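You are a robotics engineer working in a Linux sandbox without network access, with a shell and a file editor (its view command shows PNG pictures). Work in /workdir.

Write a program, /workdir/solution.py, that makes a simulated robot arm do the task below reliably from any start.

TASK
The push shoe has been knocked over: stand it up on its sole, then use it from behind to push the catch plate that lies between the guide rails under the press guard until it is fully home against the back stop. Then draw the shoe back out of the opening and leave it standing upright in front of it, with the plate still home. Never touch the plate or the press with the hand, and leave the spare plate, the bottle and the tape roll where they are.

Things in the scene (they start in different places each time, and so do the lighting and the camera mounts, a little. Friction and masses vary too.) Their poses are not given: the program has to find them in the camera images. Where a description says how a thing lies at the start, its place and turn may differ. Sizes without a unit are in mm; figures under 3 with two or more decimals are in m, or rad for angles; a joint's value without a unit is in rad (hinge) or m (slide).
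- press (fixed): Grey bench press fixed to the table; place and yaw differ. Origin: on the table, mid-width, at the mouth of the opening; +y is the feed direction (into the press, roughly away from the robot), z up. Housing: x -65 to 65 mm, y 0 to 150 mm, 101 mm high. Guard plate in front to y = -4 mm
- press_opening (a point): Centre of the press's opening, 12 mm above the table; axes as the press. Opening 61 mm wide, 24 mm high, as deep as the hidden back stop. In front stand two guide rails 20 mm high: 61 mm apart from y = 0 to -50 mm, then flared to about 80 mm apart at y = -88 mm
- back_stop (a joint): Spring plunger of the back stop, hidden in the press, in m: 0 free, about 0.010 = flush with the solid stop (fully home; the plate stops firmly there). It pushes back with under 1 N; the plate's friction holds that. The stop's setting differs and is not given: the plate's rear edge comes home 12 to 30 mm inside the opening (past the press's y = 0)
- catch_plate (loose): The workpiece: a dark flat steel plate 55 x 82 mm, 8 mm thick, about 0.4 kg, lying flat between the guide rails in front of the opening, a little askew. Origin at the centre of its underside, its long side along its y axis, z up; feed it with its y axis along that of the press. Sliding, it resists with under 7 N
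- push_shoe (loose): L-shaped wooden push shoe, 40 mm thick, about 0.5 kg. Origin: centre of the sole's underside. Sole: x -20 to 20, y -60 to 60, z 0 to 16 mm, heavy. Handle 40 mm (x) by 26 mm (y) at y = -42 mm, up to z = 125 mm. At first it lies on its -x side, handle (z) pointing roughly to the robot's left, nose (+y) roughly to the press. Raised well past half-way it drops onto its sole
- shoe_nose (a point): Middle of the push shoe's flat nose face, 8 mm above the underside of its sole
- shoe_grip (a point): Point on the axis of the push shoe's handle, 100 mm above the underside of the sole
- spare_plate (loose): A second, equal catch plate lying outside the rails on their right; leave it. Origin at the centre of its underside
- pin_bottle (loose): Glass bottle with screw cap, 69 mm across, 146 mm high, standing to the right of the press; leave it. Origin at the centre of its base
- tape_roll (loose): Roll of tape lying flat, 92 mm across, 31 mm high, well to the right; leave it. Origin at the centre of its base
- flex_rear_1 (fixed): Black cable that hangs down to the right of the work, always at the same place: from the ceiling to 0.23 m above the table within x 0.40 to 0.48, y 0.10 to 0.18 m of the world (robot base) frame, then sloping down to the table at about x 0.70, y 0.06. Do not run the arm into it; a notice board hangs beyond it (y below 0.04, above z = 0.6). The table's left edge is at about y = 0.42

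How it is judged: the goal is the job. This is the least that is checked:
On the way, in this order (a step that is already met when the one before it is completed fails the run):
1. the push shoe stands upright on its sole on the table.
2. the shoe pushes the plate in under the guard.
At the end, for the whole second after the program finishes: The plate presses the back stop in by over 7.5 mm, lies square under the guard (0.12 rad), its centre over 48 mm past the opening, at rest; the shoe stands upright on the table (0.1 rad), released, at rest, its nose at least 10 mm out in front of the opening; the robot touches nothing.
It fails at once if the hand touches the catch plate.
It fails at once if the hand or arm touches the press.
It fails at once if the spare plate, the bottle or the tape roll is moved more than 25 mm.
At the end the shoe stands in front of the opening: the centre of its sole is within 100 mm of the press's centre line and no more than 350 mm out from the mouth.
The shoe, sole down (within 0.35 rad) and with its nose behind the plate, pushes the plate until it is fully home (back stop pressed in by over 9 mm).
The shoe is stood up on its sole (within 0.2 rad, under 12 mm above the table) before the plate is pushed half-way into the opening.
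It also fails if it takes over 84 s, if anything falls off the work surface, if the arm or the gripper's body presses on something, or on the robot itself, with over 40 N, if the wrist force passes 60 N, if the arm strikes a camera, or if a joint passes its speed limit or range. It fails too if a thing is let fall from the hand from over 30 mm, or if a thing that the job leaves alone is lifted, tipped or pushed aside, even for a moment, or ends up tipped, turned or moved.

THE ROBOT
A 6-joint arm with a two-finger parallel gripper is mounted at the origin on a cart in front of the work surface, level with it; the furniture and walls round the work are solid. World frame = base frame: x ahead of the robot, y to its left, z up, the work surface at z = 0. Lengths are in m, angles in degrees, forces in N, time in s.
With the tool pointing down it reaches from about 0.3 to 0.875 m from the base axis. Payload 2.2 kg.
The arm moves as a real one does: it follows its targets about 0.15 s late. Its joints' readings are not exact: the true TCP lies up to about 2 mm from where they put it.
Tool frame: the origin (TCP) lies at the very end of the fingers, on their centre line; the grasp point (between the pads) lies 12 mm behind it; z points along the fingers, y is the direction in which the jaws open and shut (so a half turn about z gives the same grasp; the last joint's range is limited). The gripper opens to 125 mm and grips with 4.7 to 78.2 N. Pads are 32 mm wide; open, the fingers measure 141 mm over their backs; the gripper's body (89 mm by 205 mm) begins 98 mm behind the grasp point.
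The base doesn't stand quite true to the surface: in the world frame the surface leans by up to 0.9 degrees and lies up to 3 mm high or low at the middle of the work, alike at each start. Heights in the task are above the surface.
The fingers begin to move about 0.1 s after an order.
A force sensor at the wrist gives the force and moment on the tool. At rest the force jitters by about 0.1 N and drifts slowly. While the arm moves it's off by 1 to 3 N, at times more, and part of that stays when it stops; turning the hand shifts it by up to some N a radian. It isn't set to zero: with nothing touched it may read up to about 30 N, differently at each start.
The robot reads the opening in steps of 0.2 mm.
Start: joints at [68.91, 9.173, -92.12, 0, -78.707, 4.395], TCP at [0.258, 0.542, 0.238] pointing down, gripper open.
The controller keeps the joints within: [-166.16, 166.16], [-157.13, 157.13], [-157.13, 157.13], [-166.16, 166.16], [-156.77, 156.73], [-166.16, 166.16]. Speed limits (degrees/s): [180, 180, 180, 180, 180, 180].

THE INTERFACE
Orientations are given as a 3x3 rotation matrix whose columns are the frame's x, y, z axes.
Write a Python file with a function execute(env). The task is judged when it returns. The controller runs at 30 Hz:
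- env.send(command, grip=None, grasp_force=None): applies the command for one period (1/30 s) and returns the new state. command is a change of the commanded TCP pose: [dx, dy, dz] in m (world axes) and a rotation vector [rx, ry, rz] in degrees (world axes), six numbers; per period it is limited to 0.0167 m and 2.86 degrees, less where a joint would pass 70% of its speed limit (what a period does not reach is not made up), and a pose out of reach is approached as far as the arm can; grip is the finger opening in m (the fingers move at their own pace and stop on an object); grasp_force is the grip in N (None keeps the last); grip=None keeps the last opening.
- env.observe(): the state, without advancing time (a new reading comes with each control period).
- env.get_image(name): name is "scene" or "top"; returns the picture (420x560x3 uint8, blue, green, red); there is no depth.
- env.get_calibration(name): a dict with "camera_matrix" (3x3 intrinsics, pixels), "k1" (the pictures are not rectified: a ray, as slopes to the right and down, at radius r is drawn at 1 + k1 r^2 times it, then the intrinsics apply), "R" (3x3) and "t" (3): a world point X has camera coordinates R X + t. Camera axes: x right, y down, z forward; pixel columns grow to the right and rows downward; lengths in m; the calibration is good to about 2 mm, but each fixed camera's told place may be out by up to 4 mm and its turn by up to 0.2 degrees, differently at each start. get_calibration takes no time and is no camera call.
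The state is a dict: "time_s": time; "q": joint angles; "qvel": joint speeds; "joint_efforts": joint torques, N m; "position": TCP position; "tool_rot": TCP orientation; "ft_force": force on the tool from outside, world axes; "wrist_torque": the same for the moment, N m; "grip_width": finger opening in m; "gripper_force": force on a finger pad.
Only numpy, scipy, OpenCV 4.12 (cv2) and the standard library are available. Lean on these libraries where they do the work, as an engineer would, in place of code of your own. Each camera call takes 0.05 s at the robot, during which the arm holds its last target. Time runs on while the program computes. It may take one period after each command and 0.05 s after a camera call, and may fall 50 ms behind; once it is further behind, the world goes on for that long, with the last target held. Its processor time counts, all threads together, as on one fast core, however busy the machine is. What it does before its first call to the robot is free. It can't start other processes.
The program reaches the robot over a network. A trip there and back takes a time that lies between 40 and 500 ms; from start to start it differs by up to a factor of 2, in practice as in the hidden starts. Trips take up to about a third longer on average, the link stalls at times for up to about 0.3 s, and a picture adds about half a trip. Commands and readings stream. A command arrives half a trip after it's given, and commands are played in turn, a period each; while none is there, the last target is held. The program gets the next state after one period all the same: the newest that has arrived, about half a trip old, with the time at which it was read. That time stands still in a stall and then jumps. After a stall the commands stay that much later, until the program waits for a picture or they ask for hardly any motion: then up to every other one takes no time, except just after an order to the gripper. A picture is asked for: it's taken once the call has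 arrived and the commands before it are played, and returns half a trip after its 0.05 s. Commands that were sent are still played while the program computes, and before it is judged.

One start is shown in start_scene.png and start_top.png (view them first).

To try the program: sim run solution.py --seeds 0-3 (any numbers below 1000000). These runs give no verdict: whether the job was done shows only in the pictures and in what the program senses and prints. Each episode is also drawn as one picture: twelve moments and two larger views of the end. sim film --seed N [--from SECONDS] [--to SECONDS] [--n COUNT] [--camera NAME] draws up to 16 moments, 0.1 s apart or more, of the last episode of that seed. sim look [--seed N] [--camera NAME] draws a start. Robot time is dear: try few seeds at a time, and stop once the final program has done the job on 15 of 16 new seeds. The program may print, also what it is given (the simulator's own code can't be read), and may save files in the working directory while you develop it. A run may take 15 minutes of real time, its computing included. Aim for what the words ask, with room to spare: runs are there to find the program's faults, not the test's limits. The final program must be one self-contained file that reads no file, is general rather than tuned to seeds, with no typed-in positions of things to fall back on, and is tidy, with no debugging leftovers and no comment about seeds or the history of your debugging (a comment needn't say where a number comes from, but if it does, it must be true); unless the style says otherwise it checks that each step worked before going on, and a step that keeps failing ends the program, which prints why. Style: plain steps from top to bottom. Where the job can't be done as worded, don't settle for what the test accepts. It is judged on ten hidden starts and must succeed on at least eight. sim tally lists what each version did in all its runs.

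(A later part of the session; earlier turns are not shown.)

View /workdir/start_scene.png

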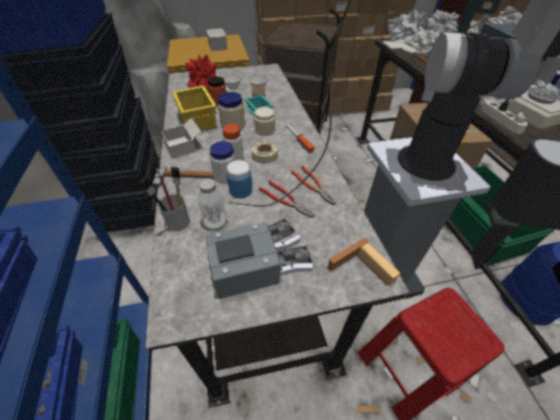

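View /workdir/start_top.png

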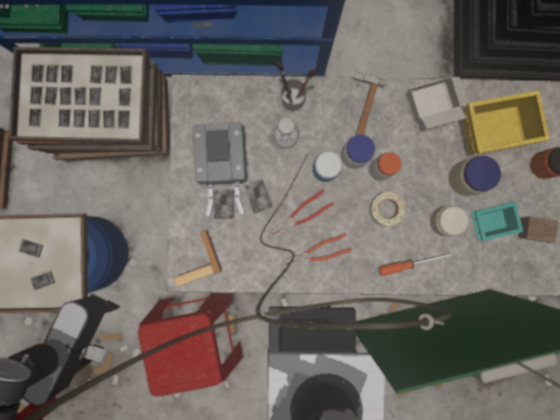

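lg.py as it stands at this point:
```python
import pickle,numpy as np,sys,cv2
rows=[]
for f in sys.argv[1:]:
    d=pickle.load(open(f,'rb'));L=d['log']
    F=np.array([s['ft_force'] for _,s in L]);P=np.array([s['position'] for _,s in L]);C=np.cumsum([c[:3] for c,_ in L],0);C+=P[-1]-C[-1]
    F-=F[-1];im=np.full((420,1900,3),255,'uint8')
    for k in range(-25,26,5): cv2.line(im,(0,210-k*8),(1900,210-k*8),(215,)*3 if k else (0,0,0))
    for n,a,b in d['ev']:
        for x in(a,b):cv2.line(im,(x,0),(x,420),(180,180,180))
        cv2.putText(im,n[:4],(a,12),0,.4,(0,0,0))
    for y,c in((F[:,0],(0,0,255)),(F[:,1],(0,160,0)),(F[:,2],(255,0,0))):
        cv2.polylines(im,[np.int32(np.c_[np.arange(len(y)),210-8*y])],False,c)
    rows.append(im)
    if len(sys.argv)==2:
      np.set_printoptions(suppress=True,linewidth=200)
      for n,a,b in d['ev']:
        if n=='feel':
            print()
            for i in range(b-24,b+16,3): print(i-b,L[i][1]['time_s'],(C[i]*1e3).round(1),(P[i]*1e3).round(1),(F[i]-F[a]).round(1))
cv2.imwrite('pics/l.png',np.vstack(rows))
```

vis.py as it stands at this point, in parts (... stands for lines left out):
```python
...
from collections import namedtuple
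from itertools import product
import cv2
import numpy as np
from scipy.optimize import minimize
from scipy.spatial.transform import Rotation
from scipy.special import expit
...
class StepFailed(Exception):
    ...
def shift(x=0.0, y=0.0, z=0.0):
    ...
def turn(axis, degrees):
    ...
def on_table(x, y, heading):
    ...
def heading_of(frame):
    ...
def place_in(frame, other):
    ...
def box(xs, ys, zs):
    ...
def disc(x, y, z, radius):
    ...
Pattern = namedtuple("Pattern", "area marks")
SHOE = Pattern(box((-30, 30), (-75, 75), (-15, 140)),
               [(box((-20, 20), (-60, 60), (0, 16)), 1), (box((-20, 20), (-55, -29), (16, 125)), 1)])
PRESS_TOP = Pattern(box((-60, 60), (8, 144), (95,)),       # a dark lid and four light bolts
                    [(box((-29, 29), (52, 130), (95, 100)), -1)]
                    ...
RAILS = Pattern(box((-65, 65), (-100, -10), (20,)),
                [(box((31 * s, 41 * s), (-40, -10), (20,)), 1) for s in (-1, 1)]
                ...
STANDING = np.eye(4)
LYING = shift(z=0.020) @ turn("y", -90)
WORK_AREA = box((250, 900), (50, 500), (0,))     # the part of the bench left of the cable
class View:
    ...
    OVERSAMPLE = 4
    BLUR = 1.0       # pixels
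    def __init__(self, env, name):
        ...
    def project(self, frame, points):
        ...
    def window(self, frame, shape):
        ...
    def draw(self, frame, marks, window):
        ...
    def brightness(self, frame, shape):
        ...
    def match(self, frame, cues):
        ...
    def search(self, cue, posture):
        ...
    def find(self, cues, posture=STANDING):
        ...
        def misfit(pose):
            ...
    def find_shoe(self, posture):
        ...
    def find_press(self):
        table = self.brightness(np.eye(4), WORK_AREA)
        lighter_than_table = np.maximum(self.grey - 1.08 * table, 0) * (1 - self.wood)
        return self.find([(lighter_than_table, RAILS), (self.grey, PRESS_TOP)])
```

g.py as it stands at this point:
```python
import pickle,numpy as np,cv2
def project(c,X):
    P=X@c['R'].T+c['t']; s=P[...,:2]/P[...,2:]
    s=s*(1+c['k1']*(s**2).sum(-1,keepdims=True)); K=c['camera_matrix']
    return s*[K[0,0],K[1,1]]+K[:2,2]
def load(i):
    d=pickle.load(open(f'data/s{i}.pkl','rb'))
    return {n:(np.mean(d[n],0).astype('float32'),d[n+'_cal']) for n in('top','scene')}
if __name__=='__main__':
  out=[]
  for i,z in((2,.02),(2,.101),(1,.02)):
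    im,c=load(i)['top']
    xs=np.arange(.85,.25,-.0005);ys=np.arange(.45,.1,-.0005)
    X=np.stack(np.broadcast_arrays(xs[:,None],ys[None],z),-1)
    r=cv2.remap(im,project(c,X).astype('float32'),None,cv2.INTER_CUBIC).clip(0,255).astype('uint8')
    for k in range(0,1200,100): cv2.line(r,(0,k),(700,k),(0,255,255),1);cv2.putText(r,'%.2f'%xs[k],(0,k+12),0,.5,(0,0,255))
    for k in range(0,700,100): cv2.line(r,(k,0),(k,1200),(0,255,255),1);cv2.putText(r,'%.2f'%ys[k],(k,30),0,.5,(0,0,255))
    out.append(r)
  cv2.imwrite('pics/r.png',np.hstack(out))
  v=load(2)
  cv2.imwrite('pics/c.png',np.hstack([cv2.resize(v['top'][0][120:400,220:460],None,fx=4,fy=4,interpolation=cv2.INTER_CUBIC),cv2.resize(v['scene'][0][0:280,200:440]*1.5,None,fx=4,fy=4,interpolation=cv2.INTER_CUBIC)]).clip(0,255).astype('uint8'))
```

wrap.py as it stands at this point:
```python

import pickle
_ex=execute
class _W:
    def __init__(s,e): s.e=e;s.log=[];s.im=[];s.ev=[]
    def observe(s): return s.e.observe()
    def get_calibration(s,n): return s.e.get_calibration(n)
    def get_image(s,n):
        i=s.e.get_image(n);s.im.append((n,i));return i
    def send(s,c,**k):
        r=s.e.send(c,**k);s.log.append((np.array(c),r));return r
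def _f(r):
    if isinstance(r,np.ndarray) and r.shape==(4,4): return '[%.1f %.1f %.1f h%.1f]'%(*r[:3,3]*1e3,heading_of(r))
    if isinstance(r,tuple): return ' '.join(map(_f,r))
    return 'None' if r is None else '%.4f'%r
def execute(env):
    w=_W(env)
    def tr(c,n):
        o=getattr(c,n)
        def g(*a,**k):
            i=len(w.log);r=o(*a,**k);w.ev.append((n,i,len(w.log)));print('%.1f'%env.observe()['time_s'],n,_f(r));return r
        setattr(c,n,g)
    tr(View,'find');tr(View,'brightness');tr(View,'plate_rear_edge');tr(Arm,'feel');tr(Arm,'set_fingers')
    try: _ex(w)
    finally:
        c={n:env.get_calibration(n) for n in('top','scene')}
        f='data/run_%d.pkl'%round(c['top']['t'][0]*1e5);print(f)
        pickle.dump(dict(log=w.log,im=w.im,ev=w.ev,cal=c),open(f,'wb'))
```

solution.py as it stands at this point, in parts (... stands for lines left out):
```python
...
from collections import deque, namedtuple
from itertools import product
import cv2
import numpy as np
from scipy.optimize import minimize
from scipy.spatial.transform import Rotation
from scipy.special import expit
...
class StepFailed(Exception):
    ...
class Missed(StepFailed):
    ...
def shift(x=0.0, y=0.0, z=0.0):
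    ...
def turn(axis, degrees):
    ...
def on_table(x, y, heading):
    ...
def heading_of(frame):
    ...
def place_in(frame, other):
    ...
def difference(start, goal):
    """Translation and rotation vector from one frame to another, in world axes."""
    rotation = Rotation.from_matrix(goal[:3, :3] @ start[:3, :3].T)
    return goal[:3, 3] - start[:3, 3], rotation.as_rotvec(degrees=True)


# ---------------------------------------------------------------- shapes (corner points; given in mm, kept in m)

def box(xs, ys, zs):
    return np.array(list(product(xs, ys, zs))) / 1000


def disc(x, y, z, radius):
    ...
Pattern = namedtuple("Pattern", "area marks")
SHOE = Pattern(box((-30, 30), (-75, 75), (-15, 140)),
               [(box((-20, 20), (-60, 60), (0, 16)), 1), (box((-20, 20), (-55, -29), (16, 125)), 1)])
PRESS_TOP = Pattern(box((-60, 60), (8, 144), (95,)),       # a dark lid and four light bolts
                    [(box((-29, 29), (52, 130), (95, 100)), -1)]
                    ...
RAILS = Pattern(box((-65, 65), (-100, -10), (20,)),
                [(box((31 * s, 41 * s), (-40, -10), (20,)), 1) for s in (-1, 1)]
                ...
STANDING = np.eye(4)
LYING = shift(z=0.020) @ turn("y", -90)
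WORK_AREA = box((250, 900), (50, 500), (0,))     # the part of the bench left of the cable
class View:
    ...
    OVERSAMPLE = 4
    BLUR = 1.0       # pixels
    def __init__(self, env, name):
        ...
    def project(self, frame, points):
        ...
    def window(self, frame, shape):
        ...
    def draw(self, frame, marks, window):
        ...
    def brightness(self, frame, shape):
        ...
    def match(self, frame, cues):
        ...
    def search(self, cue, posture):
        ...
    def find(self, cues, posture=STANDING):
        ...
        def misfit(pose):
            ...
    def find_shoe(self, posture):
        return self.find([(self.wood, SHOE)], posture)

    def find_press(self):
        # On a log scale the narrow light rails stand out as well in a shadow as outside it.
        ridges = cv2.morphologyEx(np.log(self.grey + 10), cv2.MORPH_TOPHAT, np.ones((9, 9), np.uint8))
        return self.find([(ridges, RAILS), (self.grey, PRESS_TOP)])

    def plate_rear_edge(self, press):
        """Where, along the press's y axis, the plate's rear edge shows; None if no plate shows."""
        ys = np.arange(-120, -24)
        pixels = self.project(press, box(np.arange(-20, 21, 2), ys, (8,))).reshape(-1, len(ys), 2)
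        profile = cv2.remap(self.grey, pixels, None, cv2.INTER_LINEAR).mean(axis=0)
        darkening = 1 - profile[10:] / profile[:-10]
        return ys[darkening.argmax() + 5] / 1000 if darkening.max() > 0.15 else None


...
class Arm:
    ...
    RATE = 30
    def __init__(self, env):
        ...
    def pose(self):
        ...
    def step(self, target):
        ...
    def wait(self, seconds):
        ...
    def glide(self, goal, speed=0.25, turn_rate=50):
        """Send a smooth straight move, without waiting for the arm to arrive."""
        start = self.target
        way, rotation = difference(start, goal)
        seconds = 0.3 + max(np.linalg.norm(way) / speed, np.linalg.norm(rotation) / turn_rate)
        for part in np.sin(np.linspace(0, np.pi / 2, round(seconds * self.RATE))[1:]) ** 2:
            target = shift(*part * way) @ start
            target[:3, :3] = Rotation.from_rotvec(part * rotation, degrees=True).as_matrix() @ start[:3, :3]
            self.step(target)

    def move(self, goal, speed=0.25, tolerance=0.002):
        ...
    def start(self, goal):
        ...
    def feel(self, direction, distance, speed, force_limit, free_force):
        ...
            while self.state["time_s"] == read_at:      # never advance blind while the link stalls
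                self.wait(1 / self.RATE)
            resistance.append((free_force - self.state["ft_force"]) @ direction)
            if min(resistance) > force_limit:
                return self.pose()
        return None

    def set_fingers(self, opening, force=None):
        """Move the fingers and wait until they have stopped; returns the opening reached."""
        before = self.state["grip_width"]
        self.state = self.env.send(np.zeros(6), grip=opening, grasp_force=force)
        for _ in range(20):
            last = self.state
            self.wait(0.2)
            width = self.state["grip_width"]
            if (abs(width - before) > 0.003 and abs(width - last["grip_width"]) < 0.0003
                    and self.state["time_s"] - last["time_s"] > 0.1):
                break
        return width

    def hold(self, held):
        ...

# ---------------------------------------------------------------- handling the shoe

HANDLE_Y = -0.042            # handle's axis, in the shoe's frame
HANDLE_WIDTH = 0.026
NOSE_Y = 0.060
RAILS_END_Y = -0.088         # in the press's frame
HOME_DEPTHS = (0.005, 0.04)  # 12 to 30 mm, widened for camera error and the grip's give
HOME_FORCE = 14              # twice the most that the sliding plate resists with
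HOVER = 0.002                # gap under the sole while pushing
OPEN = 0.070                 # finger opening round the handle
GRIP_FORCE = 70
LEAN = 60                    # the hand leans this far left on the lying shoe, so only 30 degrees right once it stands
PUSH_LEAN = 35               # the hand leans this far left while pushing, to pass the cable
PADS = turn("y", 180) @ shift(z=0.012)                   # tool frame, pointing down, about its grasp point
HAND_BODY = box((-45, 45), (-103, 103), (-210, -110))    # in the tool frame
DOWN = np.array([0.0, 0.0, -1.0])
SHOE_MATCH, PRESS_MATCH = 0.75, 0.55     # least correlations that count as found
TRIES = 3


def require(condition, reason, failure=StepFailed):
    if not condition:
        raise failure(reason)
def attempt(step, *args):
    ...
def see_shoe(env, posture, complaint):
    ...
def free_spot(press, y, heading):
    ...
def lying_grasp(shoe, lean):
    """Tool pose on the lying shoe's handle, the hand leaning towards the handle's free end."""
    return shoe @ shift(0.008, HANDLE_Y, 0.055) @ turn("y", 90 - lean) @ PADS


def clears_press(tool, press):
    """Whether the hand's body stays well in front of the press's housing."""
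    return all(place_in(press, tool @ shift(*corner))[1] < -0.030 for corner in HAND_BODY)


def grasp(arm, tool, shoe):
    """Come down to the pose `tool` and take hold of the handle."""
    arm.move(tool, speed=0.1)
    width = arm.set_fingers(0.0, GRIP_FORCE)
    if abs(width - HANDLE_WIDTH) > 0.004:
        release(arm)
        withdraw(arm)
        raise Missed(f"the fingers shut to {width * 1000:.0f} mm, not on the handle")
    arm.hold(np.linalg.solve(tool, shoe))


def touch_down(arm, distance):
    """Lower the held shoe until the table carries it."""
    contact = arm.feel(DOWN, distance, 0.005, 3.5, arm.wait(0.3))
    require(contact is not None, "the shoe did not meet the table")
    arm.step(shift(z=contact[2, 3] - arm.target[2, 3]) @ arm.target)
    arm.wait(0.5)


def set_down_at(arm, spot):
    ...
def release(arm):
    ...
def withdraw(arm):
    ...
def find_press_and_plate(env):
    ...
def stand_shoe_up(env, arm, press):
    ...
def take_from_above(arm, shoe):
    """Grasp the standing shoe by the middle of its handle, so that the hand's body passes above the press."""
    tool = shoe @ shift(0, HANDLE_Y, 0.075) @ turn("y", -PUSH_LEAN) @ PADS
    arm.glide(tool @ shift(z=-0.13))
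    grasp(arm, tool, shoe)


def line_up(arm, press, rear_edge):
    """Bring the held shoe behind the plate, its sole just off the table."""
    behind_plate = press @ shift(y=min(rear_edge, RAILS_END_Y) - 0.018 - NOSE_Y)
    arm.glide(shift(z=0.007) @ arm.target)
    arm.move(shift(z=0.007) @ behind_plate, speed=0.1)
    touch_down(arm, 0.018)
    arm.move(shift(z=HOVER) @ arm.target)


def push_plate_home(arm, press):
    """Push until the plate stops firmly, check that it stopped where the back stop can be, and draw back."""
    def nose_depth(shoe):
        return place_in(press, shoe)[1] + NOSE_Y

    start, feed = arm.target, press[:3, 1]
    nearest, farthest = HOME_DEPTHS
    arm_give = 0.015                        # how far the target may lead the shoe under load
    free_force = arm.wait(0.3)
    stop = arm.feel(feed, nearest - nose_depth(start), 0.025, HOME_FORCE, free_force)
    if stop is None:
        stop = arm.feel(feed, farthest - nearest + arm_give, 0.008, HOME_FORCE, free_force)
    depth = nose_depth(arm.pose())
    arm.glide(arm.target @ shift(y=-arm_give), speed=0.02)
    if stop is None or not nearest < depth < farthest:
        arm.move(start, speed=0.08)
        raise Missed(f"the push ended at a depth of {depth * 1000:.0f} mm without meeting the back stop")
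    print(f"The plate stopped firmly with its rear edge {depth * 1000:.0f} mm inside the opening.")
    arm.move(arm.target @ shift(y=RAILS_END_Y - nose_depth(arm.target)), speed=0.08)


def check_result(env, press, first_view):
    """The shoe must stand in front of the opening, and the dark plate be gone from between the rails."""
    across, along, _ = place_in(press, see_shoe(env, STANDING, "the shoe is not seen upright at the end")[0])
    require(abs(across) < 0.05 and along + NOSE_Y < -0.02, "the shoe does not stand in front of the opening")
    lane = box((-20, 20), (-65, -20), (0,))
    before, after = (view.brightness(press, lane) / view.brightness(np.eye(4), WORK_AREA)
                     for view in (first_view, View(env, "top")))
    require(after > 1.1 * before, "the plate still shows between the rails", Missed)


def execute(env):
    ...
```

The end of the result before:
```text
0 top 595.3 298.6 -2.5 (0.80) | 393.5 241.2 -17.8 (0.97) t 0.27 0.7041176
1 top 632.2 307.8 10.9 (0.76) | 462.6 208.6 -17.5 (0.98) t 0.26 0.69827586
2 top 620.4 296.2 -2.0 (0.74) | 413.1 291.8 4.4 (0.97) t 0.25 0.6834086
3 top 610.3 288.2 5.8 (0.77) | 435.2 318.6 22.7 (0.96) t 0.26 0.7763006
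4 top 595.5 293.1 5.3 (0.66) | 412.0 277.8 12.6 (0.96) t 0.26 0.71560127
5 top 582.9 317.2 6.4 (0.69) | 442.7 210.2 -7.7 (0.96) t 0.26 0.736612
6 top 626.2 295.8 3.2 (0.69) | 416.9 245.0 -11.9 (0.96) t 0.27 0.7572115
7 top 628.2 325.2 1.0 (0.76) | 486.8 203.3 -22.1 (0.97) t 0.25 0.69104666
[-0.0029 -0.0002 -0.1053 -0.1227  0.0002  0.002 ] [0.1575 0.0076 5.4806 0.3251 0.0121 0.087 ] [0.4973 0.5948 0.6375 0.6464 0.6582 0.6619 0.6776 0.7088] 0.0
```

```bash
cd /workdir; python3 - <<'E'
s=open('solution.py').read()
a=s.index("        # On a log scale");b=s.index("\n    def plate_rear_edge")
s=s[:a]+'''        table = self.brightness(np.eye(4), WORK_AREA)
        lighter_than_table = np.maximum(self.grey - 1.08 * table, 0) * (1 - self.wood)
        return self.find([(lighter_than_table, RAILS), (self.grey, PRESS_TOP)])
'''+s[b:]
open('solution.py','w').write(s)
E
rm data/run_*; cat solution.py wrap.py > dev.py; for i in 333 301 335; do sim run dev.py --seeds $i; done; python3 lg.py $(ls -tr data/run_*)
```

View /workdir/pics/l.png

```text
seed 333: ran (46.21 s, 0.64 s of it while the program computed)
  peaks (forces smoothed over 0.04 s; joint_speed as a share of its limit): {'wrist_N': 29.01, 'joint_speed': 0.33}
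  printed:
    0.4 brightness 144.8333
    0.6 find [671.6 209.9 0.0 h8.6] 0.9077
    0.6 plate_rear_edge -0.0900
    1.0 find [467.2 291.5 20.0 h-10.6] 0.9603
    1.5 find [468.2 287.7 20.0 h-10.8] 0.9707
    5.7 set_fingers 0.0258
    14.2 feel [419.0 344.8 -0.3 h-38.0]
    15.6 set_fingers 0.0699
    18.6 find [412.9 339.6 0.0 h-38.7] 0.9612
    19.1 find [413.5 335.5 0.0 h-38.4] 0.9758
    22.8 set_fingers 0.0258
    26.6 feel [507.2 183.3 8.4 h8.6]
    32.4 feel None
    33.9 feel [619.5 198.2 8.2 h8.4]
    The plate stopped firmly with its rear edge 6 mm inside the opening.
    37.7 feel [526.2 186.8 8.6 h8.5]
    39.1 set_fingers 0.0699
    42.5 find [515.1 189.9 0.0 h12.2] 0.8941
    43.0 find [510.0 182.1 0.0 h7.9] 0.6954
    Trying again: the shoe is not seen upright at the end.
    43.4 find [515.2 190.0 0.0 h12.1] 0.8936
    43.9 find [510.6 182.7 0.0 h7.6] 0.6950
    Trying again: the shoe is not seen upright at the end.
    44.3 find [515.1 190.0 0.0 h12.2] 0.8941
    44.8 find [509.9 182.7 0.0 h7.3] 0.6956
    Stopped: the shoe is not seen upright at the end.
    data/run_12646.pkl
seed 333 drawn, picture: /workdir/pics/film_30_333.png
1 run
seed 301: ran (51.6 s, 0.47 s of it while the program computed)
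  peaks (forces smoothed over 0.04 s; joint_speed as a share of its limit): {'wrist_N': 20.09, 'joint_speed': 0.39}
  printed:
    0.5 brightness 132.0000
    0.7 find [529.5 323.5 0.0 h10.2] 0.7472
    0.7 plate_rear_edge -0.0980
    1.3 find [396.2 199.5 20.0 h-0.0] 0.9835
    1.9 find [397.8 204.2 20.0 h-0.1] 0.9722
    6.7 set_fingers 0.0258
    15.3 feel [363.9 345.1 -0.4 h-38.0]
    16.7 set_fingers 0.0699
    19.7 find [358.8 334.0 0.0 h-39.6] 0.9099
    20.3 find [359.6 339.7 0.0 h-39.7] 0.9778
    24.2 set_fingers 0.0258
    28.5 feel [354.2 293.6 -0.4 h10.2]
    35.1 feel None
    40.1 feel [503.0 318.8 0.6 h10.2]
    The plate stopped firmly with its rear edge 35 mm inside the opening.
    44.5 feel [381.7 298.7 -0.5 h10.2]
    45.9 set_fingers 0.0699
    49.0 find [375.3 298.8 0.0 h11.7] 0.9480
    49.6 find [377.3 303.5 0.0 h11.4] 0.9650
    50.2 brightness 63.1667
    50.2 brightness 132.0000
    50.2 brightness 92.1667
    50.2 brightness 131.6667
    Done: the plate is home and the shoe stands in front of the opening.
    data/run_14745.pkl
seed 301 drawn, picture: /workdir/pics/film_31_301.png
1 run
seed 335: ran (51.79 s, 0.55 s of it while the program computed)
  peaks (forces smoothed over 0.04 s; joint_speed as a share of its limit): {'wrist_N': 19.09, 'joint_speed': 0.33}
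  printed:
    0.5 brightness 141.6667
    0.7 find [617.9 296.8 0.0 h2.4] 0.6663
    0.7 plate_rear_edge -0.1020
    1.4 find [435.0 298.8 20.0 h24.1] 0.9684
    2.0 find [433.3 298.7 20.0 h24.0] 0.9747
    7.0 set_fingers 0.0258
    16.1 feel [418.9 344.8 -1.3 h-38.0]
    17.5 set_fingers 0.0699
    20.6 find [417.3 334.1 0.0 h-38.8] 0.9694
    21.3 find [414.8 336.4 0.0 h-39.2] 0.9861
    25.3 set_fingers 0.0258
    29.6 feel [433.8 292.2 -0.4 h2.4]
    36.2 feel None
    40.1 feel [579.0 296.4 0.5 h2.3]
    The plate stopped firmly with its rear edge 25 mm inside the opening.
    44.5 feel [465.7 293.6 -0.5 h2.4]
    45.9 set_fingers 0.0699
    49.1 find [466.0 292.2 0.0 h2.1] 0.9781
    49.8 find [465.5 294.5 0.0 h0.8] 0.9686
    50.4 brightness 76.4167
    50.4 brightness 141.6667
    50.4 brightness 93.3333
    50.4 brightness 141.1667
    Done: the plate is home and the shoe stands in front of the opening.
    data/run_11778.pkl
seed 335 drawn, picture: /workdir/pics/film_32_335.png
1 run
```

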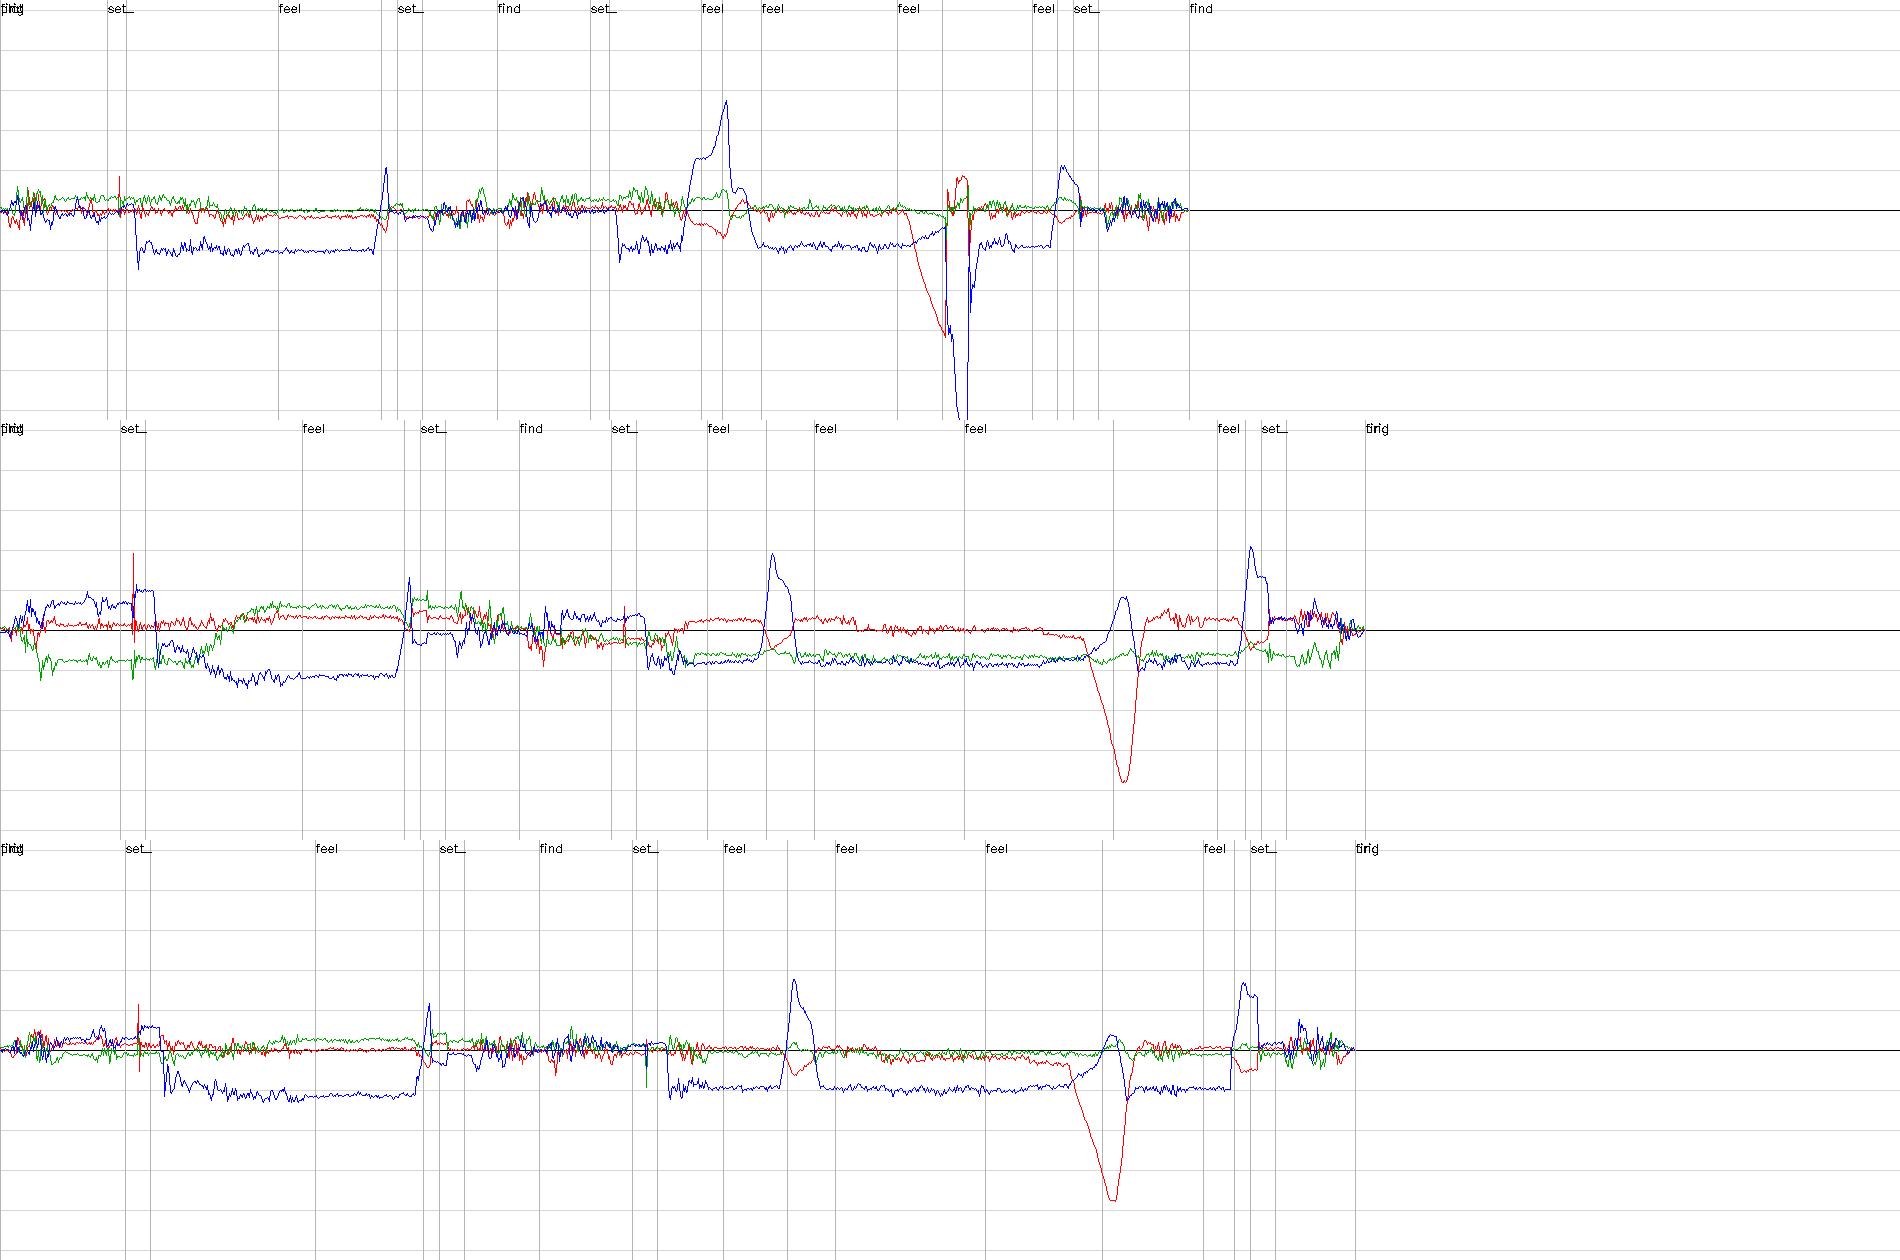

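View /workdir/pics/film_30_333.png

```bash
cd /workdir; cat > pl.py <<'E'
from g import *
xs=np.arange(.70,.36,-.0004);ys=np.arange(.28,.04,-.0004);X=np.stack(np.broadcast_arrays(xs[:,None],ys[None],.005),-1)
def rect(im,c): return cv2.remap(np.float32(im),project(c,X).astype('float32'),None,cv2.INTER_CUBIC)
d=pickle.load(open('data/run_12646.pkl','rb'));T=[i for n,i in d['im'] if n=='top']
out=[]
for r in(np.mean([rect(*load(i)['top']) for i in range(8)],0),rect(T[0],d['cal']['top']),rect(T[-1],d['cal']['top'])):
    r=(r*1.3).clip(0,255).astype('uint8')
    for k in range(0,850,100): r[k,::3]=(0,255,255);cv2.putText(r,'%.2f'%xs[k],(0,k+12),0,.5,(0,0,255))
    for k in range(0,600,100): r[::3,k]=(0,255,255);cv2.putText(r,'%.2f'%ys[k],(k,30),0,.5,(0,0,255))
    out.append(r)
cv2.imwrite('pics/r.png',np.hstack(out))
E
python3 pl.py
```

View /workdir/pics/r.png

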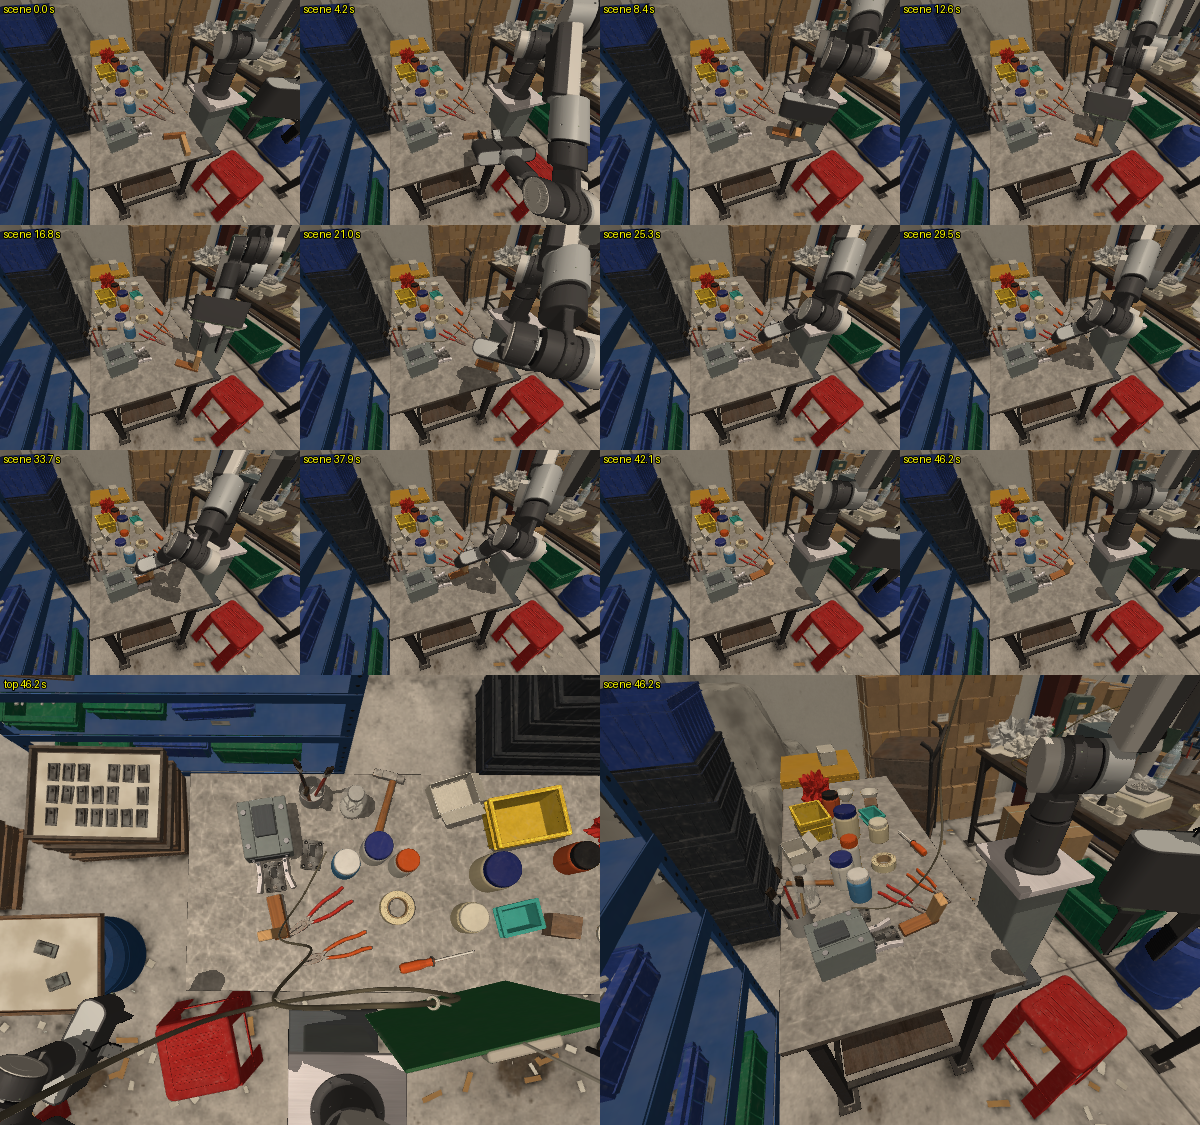

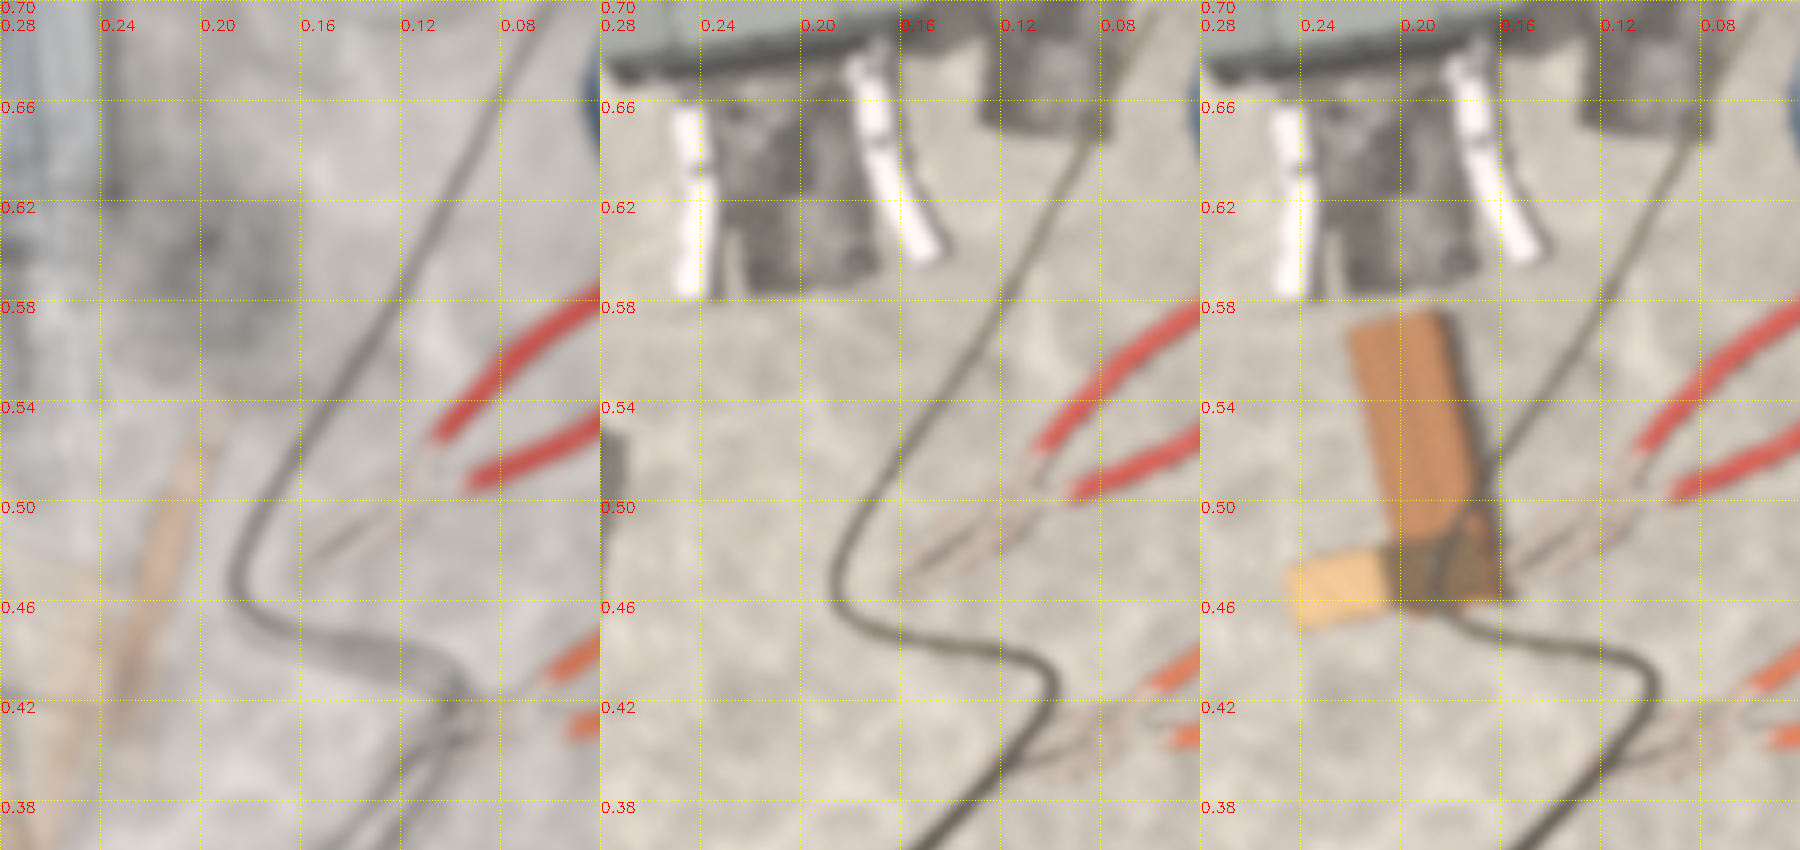

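```bash
cd /workdir; python3 - <<'E'
s=open('solution.py').read()
def rep(a,b):
    global s
    assert s.count(a)==1,a
    s=s.replace(a,b)
def sec(a,b,t):
    global s
    s=s[:s.index(a)]+t+s[s.index(b):]
rep('''rotation.as_rotvec(degrees=True)
''','''rotation.as_rotvec(degrees=True)


def between(start, goal, part):
    """The frame that lies `part` (0 to 1) of the way from `start` to `goal`."""
    way, rotation = difference(start, goal)
    frame = shift(*part * way) @ start
    frame[:3, :3] = Rotation.from_rotvec(part * rotation, degrees=True).as_matrix() @ start[:3, :3]
    return frame
''')
sec("            target = shift(*part * way)","\n    def move(","            self.step(between(start, goal, part))\n")
sec("    def feel(","    def set_fingers",'''    def feel(self, goal, speed, force_limit, free_force):
        """Advance towards `goal`; stop and return True if the resistance passes `force_limit`."""
        start = self.target
        way, _ = difference(start, goal)
        length = np.linalg.norm(way)
        resistance = deque([0.0] * 3, maxlen=3)
        for part in np.linspace(0, 1, 2 + round(length / speed * self.RATE))[1:]:
            read_at = self.state["time_s"]
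            self.step(between(start, goal, part))
            while self.state["time_s"] == read_at:      # never advance blind while the link stalls
                self.wait(1 / self.RATE)
            resistance.append((free_force - self.state["ft_force"]) @ way / length)
            if min(resistance) > force_limit:
                return True
        return False

''')
rep("DOWN = np.array([0.0, 0.0, -1.0])\n","")
sec("HOME_DEPTHS =","HOME_FORCE =",'''STRAIGHT_Y = -0.020          # with its nose further in than this, the shoe is square with the press
RIGHT_LIMIT = 0.205          # least world y of the handle's axis in front of the rails: left of the cable's zone
HOME_DEPTHS = (0.005, 0.038)  # 12 to 30 mm, widened for camera error
GRIP_GIVE = 0.003            # how far the nose yields in the grip at the back stop
''')
sec("    contact = arm.feel(DOWN","    arm.wait(0.5)",'''    require(arm.feel(shift(z=-distance) @ arm.target, 0.005, 3.5, arm.wait(0.3)), "the shoe did not meet the table")
    arm.step(shift(z=arm.pose()[2, 3] - arm.target[2, 3]) @ arm.target)
''')
rep("shift(0.008, HANDLE_Y","shift(0.010, HANDLE_Y")
rep('''def grasp(arm''','''def on_feed_line(press, nose_y):
    """Shoe pose with the nose on the press's centre line; outside, the heel swings left if the cable is near."""
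    nose = press @ shift(y=nose_y)
    if nose_y < STRAIGHT_Y:
        most_heading = np.degrees(np.arctan2(nose[1, 3] - RIGHT_LIMIT, NOSE_Y - HANDLE_Y))
        nose = nose @ turn("z", min(0, most_heading - heading_of(press)))
    return nose @ shift(y=-NOSE_Y)


def grasp(arm''')
sec("def line_up(","def check_result",'''def line_up(arm, press, rear_edge):
    """Bring the held shoe behind the plate, its sole just off the table."""
    arm.glide(shift(z=0.007) @ arm.target)
    arm.move(shift(z=0.007) @ on_feed_line(press, min(rear_edge, RAILS_END_Y) - 0.018), speed=0.1)
    touch_down(arm, 0.018)
    require(arm.target[2, 3] < 0.004, "something lies under the shoe in front of the press")
    arm.move(shift(z=HOVER) @ arm.target)


def push_plate_home(arm, press):
    """Push until the plate stops firmly, check that it stopped where the back stop can be, and draw back."""
    start = arm.target
    lane = shift(z=start[2, 3]) @ press
    nearest, farthest = HOME_DEPTHS
    arm_give = 0.015                        # how far the target may lead the shoe under load
    free_force = arm.wait(0.3)
    for nose_y, speed in ((STRAIGHT_Y, 0.025), (nearest, 0.025), (farthest + arm_give, 0.008)):
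        stopped = arm.feel(on_feed_line(lane, nose_y), speed, HOME_FORCE, free_force)
        if stopped:
            break
    depth = place_in(lane, arm.pose())[1] + NOSE_Y - GRIP_GIVE

    if depth > STRAIGHT_Y:
        arm.glide(on_feed_line(lane, STRAIGHT_Y), speed=0.03)
    if not (stopped and nearest < depth < farthest):
        arm.move(start, speed=0.08)
        raise Missed(f"the push ended at a depth of {depth * 1000:.0f} mm without meeting the back stop")
    print(f"The plate stopped firmly with its rear edge about {depth * 1000:.0f} mm inside the opening.")
    arm.move(on_feed_line(lane, RAILS_END_Y), speed=0.08)


''')
open('solution.py','w').write(s)
E
sed -i "s/,n,_f(r));return r/,n,_f(r),_f(a[0].pose()) if n=='feel' else '');return r/" wrap.py
rm data/run_*; cat solution.py wrap.py > dev.py; for i in 333 204 356; do sim run dev.py --seeds $i; done; python3 lg.py $(ls -tr data/run_*)
```

View /workdir/pics/l.png

```text
seed 333: ran (50.5 s, 0.56 s of it while the program computed)
  peaks (forces smoothed over 0.04 s; joint_speed as a share of its limit): {'wrist_N': 18.14, 'joint_speed': 0.33}
  printed:
    0.4 brightness 144.8333 
    0.6 find [671.6 209.9 0.0 h8.6] 0.9077 
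    0.6 plate_rear_edge -0.0900 
    1.0 find [467.2 291.5 20.0 h-10.6] 0.9603 
    1.5 find [468.2 287.7 20.0 h-10.8] 0.9707 
    5.7 set_fingers 0.0258 
    14.3 feel 1.0000 [419.0 344.9 -0.3 h-38.0]
    15.6 set_fingers 0.0699 
    18.5 find [413.0 339.3 0.0 h-38.6] 0.9618 
    19.0 find [413.6 335.7 0.0 h-38.9] 0.9758 
    22.7 set_fingers 0.0258 
    27.9 feel 1.0000 [505.9 199.6 -1.7 h-6.6]
    33.0 feel 0.0000 [586.8 197.3 0.2 h7.5]
    34.0 feel 0.0000 [611.8 200.0 0.1 h8.6]
    38.3 feel 1.0000 [642.2 202.4 -0.8 h8.5]
    The plate stopped firmly with its rear edge about 26 mm inside the opening.
    43.3 feel 1.0000 [525.7 201.1 -1.8 h-4.9]
    44.6 set_fingers 0.0699 
    48.2 find [521.6 202.5 0.0 h-5.4] 0.9710 
    48.7 find [524.4 200.1 0.0 h-5.7] 0.8354 
    49.1 brightness 102.6667 
    49.1 brightness 144.8333 
    49.1 brightness 150.7500 
    49.1 brightness 145.0000 
    Done: the plate is home and the shoe stands in front of the opening.
    data/run_12646.pkl
seed 333 drawn, picture: /workdir/pics/film_33_333.png
1 run
seed 204: ran (51.47 s, 0.43 s of it while the program computed)
  peaks (forces smoothed over 0.04 s; joint_speed as a share of its limit): {'wrist_N': 19.85, 'joint_speed': 0.33}
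  printed:
    0.5 brightness 142.3333 
    0.7 find [660.6 216.3 0.0 h1.0] 0.9293 
    0.7 plate_rear_edge -0.0870 
    1.4 find [454.2 260.9 20.0 h12.6] 0.9751 
    2.1 find [450.1 264.1 20.0 h12.6] 0.9360 
    7.0 set_fingers 0.0258 
    15.3 feel 1.0000 [419.0 344.8 1.7 h-38.0]
    16.7 set_fingers 0.0699 
    19.9 find [421.3 338.3 0.0 h-38.0] 0.9647 
    20.6 find [417.4 342.7 0.0 h-40.4] 0.9481 
    24.6 set_fingers 0.0258 
    29.6 feel 1.0000 [490.0 216.7 -1.5 h1.0]
    34.7 feel 0.0000 [567.1 218.3 0.4 h1.0]
    35.8 feel 0.0000 [592.2 218.7 0.3 h1.0]
    39.0 feel 1.0000 [615.9 217.4 -0.7 h0.9]
    The plate stopped firmly with its rear edge about 17 mm inside the opening.
    43.8 feel 1.0000 [507.8 217.1 -1.6 h1.0]
    45.2 set_fingers 0.0699 
    48.8 find [511.2 214.2 0.0 h0.4] 0.9831 
    49.4 find [507.1 219.8 0.0 h0.0] 0.8597 
    50.0 brightness 97.8333 
    50.0 brightness 142.3333 
    50.0 brightness 149.6667 
    50.0 brightness 142.5000 
    Done: the plate is home and the shoe stands in front of the opening.
    data/run_11932.pkl
seed 204 drawn, picture: /workdir/pics/film_34_204.png
1 run
seed 356: ran (63.58 s, 0.53 s of it while the program computed)
  peaks (forces smoothed over 0.04 s; joint_speed as a share of its limit): {'wrist_N': 19.22, 'joint_speed': 0.33}
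  printed:
    0.5 brightness 125.5000 
    0.7 find [610.7 278.4 0.0 h7.7] 0.8488 
    0.7 plate_rear_edge -0.0910 
    1.3 find [412.0 242.6 20.0 h-33.6] 0.9671 
    1.9 find [409.3 239.3 20.0 h-34.5] 0.9821 
    The shoe lies close to the press: moving it clear first.
    6.5 set_fingers 0.0258 
    13.1 feel 1.0000 [427.5 279.8 20.4 h-0.0]
    14.5 set_fingers 0.0699 
    19.1 set_fingers 0.0258 
    28.0 feel 1.0000 [419.1 345.0 -1.4 h-38.0]
    29.4 set_fingers 0.0699 
    32.5 find [414.4 339.8 0.0 h-38.0] 0.9666 
    33.0 find [411.5 337.8 0.0 h-38.6] 0.9835 
    37.0 set_fingers 0.0258 
    41.5 feel 1.0000 [443.9 255.5 -0.7 h7.6]
    46.6 feel 0.0000 [524.0 266.5 1.3 h7.7]
    47.7 feel 0.0000 [549.3 269.9 1.3 h7.7]
    51.5 feel 1.0000 [576.3 271.6 0.3 h7.6]
    The plate stopped firmly with its rear edge about 22 mm inside the opening.
    56.3 feel 1.0000 [464.5 258.4 -0.8 h7.6]
    57.7 set_fingers 0.0699 
    61.0 find [461.6 259.5 0.0 h8.5] 0.9759 
    61.6 find [459.9 257.0 0.0 h6.6] 0.9618 
    62.1 brightness 78.5000 
    62.1 brightness 125.5000 
    62.1 brightness 125.5000 
    62.1 brightness 125.3333 
    Done: the plate is home and the shoe stands in front of the opening.
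    data/run_11786.pkl
seed 356 drawn, picture: /workdir/pics/film_35_356.png
1 run
```

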